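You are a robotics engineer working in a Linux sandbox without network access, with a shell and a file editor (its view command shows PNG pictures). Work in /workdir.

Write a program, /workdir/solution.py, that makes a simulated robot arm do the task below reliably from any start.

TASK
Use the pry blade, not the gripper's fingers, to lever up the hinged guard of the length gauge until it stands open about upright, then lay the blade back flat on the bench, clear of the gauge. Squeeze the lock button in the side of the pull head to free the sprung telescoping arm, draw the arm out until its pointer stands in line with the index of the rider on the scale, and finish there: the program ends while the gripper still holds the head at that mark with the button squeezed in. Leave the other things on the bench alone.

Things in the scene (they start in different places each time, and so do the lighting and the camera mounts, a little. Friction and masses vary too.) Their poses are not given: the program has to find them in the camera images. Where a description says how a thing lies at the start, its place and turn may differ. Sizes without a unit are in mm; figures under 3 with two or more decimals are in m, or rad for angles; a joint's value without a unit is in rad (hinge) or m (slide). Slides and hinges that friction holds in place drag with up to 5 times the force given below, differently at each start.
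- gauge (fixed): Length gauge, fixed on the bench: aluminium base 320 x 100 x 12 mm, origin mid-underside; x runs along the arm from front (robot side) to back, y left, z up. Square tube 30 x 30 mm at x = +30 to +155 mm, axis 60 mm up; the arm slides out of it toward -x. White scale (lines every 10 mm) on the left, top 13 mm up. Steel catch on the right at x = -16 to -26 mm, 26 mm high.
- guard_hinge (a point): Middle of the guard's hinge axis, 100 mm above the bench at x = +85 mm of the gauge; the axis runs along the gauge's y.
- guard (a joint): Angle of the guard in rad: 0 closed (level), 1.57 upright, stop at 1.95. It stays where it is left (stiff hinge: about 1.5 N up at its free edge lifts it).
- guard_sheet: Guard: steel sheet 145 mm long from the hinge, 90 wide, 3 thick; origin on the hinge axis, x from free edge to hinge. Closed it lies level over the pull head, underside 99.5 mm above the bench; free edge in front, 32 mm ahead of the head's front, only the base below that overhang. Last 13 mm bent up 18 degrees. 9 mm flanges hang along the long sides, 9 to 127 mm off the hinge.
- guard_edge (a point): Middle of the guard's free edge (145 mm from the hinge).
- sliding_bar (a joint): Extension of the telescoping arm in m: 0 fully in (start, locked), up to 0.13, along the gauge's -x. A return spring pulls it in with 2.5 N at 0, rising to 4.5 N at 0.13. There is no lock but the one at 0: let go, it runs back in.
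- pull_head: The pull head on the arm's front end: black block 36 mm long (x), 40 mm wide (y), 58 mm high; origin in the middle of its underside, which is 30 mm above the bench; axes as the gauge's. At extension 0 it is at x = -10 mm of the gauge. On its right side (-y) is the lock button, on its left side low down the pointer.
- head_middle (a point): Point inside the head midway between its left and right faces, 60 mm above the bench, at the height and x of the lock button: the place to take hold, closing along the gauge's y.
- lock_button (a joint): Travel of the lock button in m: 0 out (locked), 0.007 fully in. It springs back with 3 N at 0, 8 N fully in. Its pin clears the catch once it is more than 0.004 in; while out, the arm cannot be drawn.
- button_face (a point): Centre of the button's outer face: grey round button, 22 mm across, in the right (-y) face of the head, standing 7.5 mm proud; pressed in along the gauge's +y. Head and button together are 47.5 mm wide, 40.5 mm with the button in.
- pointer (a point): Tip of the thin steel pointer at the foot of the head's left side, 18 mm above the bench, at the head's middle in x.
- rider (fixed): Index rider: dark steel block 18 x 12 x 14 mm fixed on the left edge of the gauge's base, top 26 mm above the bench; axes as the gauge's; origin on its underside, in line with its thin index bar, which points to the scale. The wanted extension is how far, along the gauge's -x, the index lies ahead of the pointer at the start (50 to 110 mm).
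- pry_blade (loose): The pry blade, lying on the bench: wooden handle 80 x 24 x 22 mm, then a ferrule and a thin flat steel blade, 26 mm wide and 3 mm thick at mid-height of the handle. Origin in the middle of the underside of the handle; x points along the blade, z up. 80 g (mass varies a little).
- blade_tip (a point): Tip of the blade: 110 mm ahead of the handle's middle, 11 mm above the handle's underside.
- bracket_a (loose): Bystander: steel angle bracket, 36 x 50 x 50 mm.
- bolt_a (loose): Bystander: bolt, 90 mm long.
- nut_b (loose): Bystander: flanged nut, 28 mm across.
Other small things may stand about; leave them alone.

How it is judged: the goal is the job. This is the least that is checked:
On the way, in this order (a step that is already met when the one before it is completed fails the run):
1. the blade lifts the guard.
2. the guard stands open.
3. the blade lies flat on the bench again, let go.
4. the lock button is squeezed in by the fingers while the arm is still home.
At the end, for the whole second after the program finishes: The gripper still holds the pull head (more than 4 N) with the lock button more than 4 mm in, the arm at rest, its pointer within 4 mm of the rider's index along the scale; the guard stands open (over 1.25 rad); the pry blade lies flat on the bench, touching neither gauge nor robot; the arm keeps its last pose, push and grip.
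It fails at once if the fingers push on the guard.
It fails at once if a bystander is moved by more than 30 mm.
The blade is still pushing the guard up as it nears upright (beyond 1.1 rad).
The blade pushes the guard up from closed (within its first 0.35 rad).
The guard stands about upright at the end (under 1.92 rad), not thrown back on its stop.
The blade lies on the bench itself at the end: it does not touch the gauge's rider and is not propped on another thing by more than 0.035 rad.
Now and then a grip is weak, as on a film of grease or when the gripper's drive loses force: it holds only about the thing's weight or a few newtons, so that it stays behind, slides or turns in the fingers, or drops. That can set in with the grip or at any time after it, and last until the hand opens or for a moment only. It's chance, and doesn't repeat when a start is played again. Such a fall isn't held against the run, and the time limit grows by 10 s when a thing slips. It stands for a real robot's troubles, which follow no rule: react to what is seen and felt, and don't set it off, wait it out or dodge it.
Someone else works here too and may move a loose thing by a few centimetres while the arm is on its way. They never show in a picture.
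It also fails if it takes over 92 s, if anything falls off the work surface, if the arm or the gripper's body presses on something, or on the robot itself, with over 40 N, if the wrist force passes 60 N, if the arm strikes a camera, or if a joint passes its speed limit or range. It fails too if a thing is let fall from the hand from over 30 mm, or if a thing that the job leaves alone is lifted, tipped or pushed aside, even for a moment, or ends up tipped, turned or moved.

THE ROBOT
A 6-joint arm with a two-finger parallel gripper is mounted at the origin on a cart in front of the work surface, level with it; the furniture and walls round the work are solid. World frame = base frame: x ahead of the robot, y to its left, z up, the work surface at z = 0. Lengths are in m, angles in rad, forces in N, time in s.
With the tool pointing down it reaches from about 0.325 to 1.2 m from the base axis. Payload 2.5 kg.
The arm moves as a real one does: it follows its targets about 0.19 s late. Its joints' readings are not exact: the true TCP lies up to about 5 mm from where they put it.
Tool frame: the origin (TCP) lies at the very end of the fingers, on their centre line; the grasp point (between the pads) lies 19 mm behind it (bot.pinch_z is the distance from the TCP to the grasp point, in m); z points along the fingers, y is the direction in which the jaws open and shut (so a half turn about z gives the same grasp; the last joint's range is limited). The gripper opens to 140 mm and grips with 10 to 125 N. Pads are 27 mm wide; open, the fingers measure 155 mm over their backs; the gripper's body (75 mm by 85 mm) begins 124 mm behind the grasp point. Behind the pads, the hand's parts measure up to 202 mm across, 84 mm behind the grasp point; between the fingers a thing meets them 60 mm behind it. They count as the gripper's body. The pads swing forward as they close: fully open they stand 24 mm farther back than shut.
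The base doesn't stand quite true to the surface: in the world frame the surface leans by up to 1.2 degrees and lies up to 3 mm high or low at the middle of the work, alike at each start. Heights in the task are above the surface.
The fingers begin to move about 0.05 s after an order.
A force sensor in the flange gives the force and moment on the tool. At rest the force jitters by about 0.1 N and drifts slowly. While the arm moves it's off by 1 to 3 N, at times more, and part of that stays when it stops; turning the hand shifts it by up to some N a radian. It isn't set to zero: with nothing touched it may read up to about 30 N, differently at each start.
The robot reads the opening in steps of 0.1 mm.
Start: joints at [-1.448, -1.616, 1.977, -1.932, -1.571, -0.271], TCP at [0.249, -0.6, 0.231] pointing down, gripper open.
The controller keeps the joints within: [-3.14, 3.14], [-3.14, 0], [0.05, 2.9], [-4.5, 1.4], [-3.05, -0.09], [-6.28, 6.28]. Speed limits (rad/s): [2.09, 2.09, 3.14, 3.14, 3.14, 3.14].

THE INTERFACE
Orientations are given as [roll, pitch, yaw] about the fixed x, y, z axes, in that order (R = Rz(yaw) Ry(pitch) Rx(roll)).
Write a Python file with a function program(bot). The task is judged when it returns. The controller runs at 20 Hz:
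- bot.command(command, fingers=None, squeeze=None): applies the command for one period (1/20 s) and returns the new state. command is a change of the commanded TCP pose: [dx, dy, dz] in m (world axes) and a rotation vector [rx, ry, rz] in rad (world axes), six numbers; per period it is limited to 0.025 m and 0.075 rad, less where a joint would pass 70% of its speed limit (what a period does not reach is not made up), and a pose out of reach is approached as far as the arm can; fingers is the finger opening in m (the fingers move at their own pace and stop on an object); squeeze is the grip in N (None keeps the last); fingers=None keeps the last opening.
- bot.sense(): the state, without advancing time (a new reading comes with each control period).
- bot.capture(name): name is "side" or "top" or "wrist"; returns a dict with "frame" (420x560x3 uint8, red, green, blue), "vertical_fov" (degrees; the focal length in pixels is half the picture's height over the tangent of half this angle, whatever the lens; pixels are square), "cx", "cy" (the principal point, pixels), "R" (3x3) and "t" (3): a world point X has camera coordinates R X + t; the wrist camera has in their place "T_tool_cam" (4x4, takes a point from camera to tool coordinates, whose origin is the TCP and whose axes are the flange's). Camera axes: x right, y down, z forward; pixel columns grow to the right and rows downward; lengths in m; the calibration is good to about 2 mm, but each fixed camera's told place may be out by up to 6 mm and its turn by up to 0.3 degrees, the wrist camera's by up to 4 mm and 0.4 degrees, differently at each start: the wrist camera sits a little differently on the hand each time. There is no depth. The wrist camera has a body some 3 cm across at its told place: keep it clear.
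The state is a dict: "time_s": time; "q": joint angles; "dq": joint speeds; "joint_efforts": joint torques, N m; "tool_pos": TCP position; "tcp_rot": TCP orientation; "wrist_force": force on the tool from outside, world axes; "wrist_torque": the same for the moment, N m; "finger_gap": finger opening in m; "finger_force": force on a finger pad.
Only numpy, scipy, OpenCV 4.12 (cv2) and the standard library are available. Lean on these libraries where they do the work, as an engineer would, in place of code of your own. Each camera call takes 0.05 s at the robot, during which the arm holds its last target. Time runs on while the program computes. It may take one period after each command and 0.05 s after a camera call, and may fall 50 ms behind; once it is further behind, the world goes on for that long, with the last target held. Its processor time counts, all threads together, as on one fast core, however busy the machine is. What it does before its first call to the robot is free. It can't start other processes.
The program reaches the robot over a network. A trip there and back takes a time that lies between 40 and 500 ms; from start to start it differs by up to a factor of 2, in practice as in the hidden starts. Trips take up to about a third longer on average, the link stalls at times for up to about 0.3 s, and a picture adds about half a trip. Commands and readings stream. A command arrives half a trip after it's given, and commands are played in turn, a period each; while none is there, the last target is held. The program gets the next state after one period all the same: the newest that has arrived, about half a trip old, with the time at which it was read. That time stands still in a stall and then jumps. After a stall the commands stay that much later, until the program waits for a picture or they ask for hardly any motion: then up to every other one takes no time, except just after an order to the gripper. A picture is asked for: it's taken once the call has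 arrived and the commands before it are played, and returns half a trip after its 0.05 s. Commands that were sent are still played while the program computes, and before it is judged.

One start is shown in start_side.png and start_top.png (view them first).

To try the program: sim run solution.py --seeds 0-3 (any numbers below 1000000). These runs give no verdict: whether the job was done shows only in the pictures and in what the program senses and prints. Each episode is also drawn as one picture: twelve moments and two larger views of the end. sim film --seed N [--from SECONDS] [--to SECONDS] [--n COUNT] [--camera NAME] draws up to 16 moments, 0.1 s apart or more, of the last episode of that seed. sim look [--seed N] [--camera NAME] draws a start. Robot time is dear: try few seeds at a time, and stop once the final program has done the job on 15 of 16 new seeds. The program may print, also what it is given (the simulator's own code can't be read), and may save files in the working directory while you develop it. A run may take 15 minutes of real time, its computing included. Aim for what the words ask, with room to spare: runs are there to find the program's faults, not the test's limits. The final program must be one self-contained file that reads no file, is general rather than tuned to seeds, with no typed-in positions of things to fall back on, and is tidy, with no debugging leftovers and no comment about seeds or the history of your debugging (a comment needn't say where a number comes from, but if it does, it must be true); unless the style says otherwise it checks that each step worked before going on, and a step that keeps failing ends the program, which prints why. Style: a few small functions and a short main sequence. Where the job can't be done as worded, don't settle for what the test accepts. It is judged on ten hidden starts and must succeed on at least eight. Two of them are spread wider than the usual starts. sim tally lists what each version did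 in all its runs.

View /workdir/start_side.png

View /workdir/start_top.png

```bash
cd /workdir; ls -la; sim --help; sim run --help; sim look --help; sim film --help; nproc; python3 -c "import cv2,scipy,numpy;print(cv2.__version__,scipy.__version__,numpy.__version__)"; python3 -c "import matplotlib"
```

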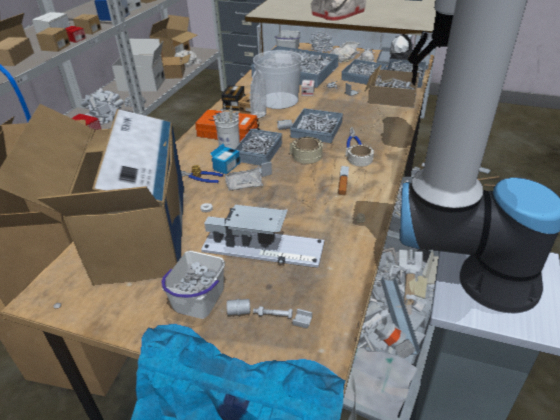

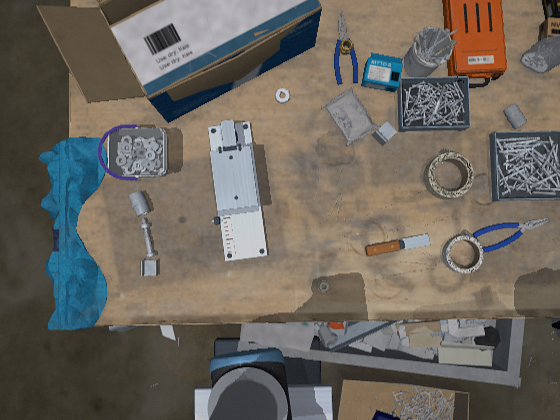

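```text
total 744
drwxr-xr-x  3 agent agent   4096 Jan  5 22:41 .
drwxr-xr-x 23 root  root    4096 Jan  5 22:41 ..
drwxr-xr-x  2 agent agent   4096 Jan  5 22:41 pics
-rw-r--r--  1 agent agent 374723 Jan  1  1970 start_side.png
-rw-r--r--  1 agent agent 370127 Jan  1  1970 start_top.png
usage: sim [-h] {run,look,film,tally} ...

positional arguments:
  {run,look,film,tally}

options:
  -h, --help            show this help message and exit
usage: sim run [-h] [--seeds SEEDS] [--film] program

positional arguments:
  program

options:
  -h, --help     show this help message and exit
  --seeds SEEDS
  --film
usage: sim look [-h] [--seed SEED] [--camera CAMERA]

options:
  -h, --help       show this help message and exit
  --seed SEED
  --camera CAMERA
usage: sim film [-h] [--seed SEED] [--from START] [--to STOP] [--n N]
                [--camera CAMERA]

options:
  -h, --help       show this help message and exit
  --seed SEED
  --from START
  --to STOP
  --n N
  --camera CAMERA
4
4.12.0 1.16.1 2.3.5
Traceback (most recent call last):
  File "<string>", line 1, in <module>
    import matplotlib
ModuleNotFoundError: No module named 'matplotlib'
```

```bash
cd /workdir; for s in 0 1 2 3 4 5; do sim look --seed $s --camera top; done; sim look --seed 0 --camera wrist; sim look --seed 1; ls pics; sim tally
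```

```text
picture: /workdir/pics/look_1.png
picture: /workdir/pics/look_2.png
picture: /workdir/pics/look_3.png
picture: /workdir/pics/look_4.png
picture: /workdir/pics/look_5.png
picture: /workdir/pics/look_6.png
picture: /workdir/pics/look_7.png
picture: /workdir/pics/look_8.png
look_1.png
look_2.png
look_3.png
look_4.png
look_5.png
look_6.png
look_7.png
look_8.png
no runs yet
```

```bash
cd /workdir; python3 -c "
import cv2,numpy as np
I=[cv2.imread(f'pics/look_{i}.png') for i in range(1,9)]
print([i.shape for i in I])
cv2.imwrite('m.png',np.vstack([np.hstack(I[0:3]),np.hstack(I[3:6])]))"
```

View /workdir/m.png

View /workdir/pics/look_7.png

```text
[(420, 560, 3), (420, 560, 3), (420, 560, 3), (420, 560, 3), (420, 560, 3), (420, 560, 3), (420, 560, 3), (420, 560, 3)]
```

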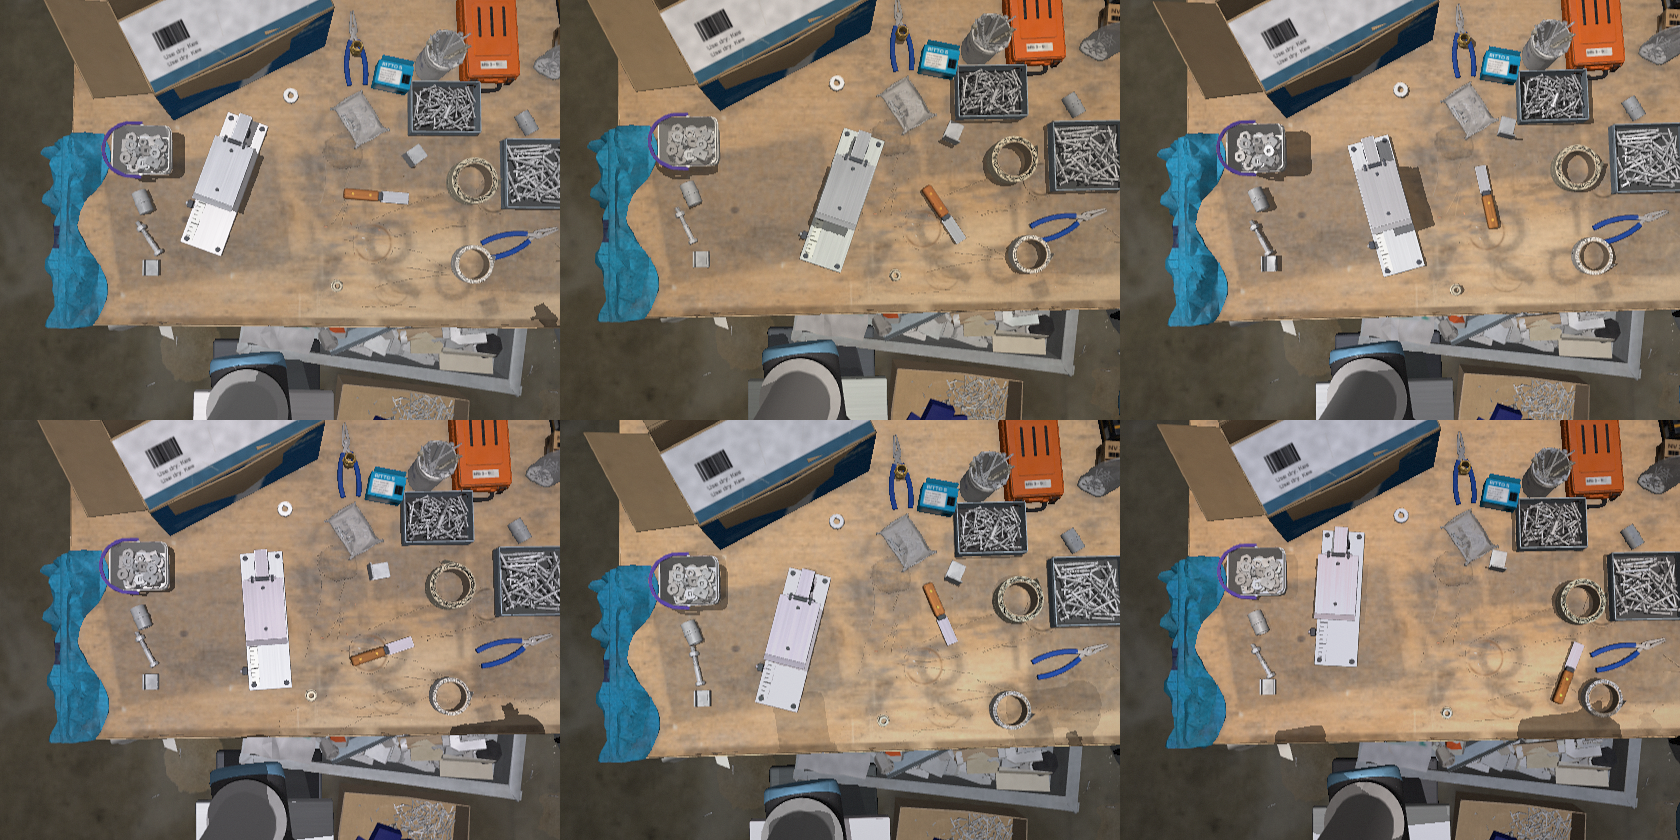

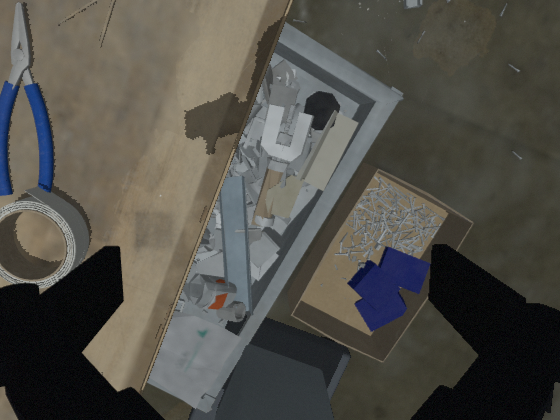

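```bash
cd /workdir; mkdir -p d; cat > p0.py <<'E'
import numpy as np, pickle, time
def program(bot):
    np.set_printoptions(precision=4,suppress=True)
    s=bot.sense(); print(s, bot.pinch_z, [a for a in dir(bot) if a[0]!='_'])
    o={}
    for n in ['top','side','wrist']:
        c=bot.capture(n); o[n]=c
        print(n,{k:v for k,v in c.items() if k!='frame'}, bot.sense()['time_s'])
    pickle.dump((s,o),open('d/p0.pk','wb'))
E
sim run p0.py --seeds 0; for s in 6 7 8 9 10 11 12 13 14 15 16 17; do sim look --seed $s --camera top; done >/dev/null;  python3 -c "
import cv2,numpy as np
I=[cv2.imread(f'pics/look_{i}.png') for i in range(9,21)]
cv2.imwrite('m.png',np.vstack([np.hstack(I[k:k+3])[:340] for k in (0,3,6,9)]))"
```

View /workdir/m.png

```text
seed 0: ran (2.22 s)
  peaks (forces smoothed over 0.04 s; joint_speed as a share of its limit): {'wrist_N': 0.03, 'joint_speed': 0.0}
  printed:
    {'time_s': 0.0, 'q': array([-1.448 , -1.6163,  1.9774, -1.9319, -1.5708, -0.271 ]), 'dq': array([ 0.0014, -0.0011, -0.0036, -0.0008, -0.0039,  0.0001]), 'joint_efforts': array([ -0.8834, -40.3235, -44.5935,  -4.2639,  -0.0478,   0.0039]), 'tool_pos': array([ 0.2494, -0.6003,  0.2312]), 'tcp_rot': array([ 3.1416,  0.    , -1.177 ]), 'wrist_force': array([  8.7396,  16.3159, -27.2983]), 'wrist_torque': array([ 0.5252, -0.0364,  0.1476]), 'finger_force': 0.0, 'finger_gap': 0.13999999999999999} 0.0188 ['IKError', 'capture', 'command', 'pinch_z', 'sense']
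    top {'vertical_fov': 38.29627487125733, 'cx': 273.4806077163832, 'cy': 208.9218779501587, 'R': array([[ 0.0027, -1.    , -0.0025],
           [-0.9963, -0.0025, -0.0863],
           [ 0.0863,  0.0027, -0.9963]]), 't': array([-0.0217,  0.5681,  1.3576])} 0.2083
    side {'vertical_fov': 47.510223668343826, 'cx': 289.9754869703428, 'cy': 211.31584524695228, 'R': array([[-0.9498, -0.3113, -0.032 ],
           [-0.1609,  0.5734, -0.8033],
           [ 0.2684, -0.7578, -0.5947]]), 't': array([0.5028, 0.1878, 1.2007])} 0.5417
    wrist {'vertical_fov': 49.35499041852417, 'cx': 270.6260815963403, 'cy': 213.5818528780985, 'T_tool_cam': array([[ 0.0003, -0.9802, -0.198 ,  0.0662],
           [ 1.    ,  0.0004, -0.0005, -0.0029],
           [ 0.0006, -0.198 ,  0.9802, -0.2245],
           [ 0.    ,  0.    ,  0.    ,  1.    ]])} 0.8417
1 run
```

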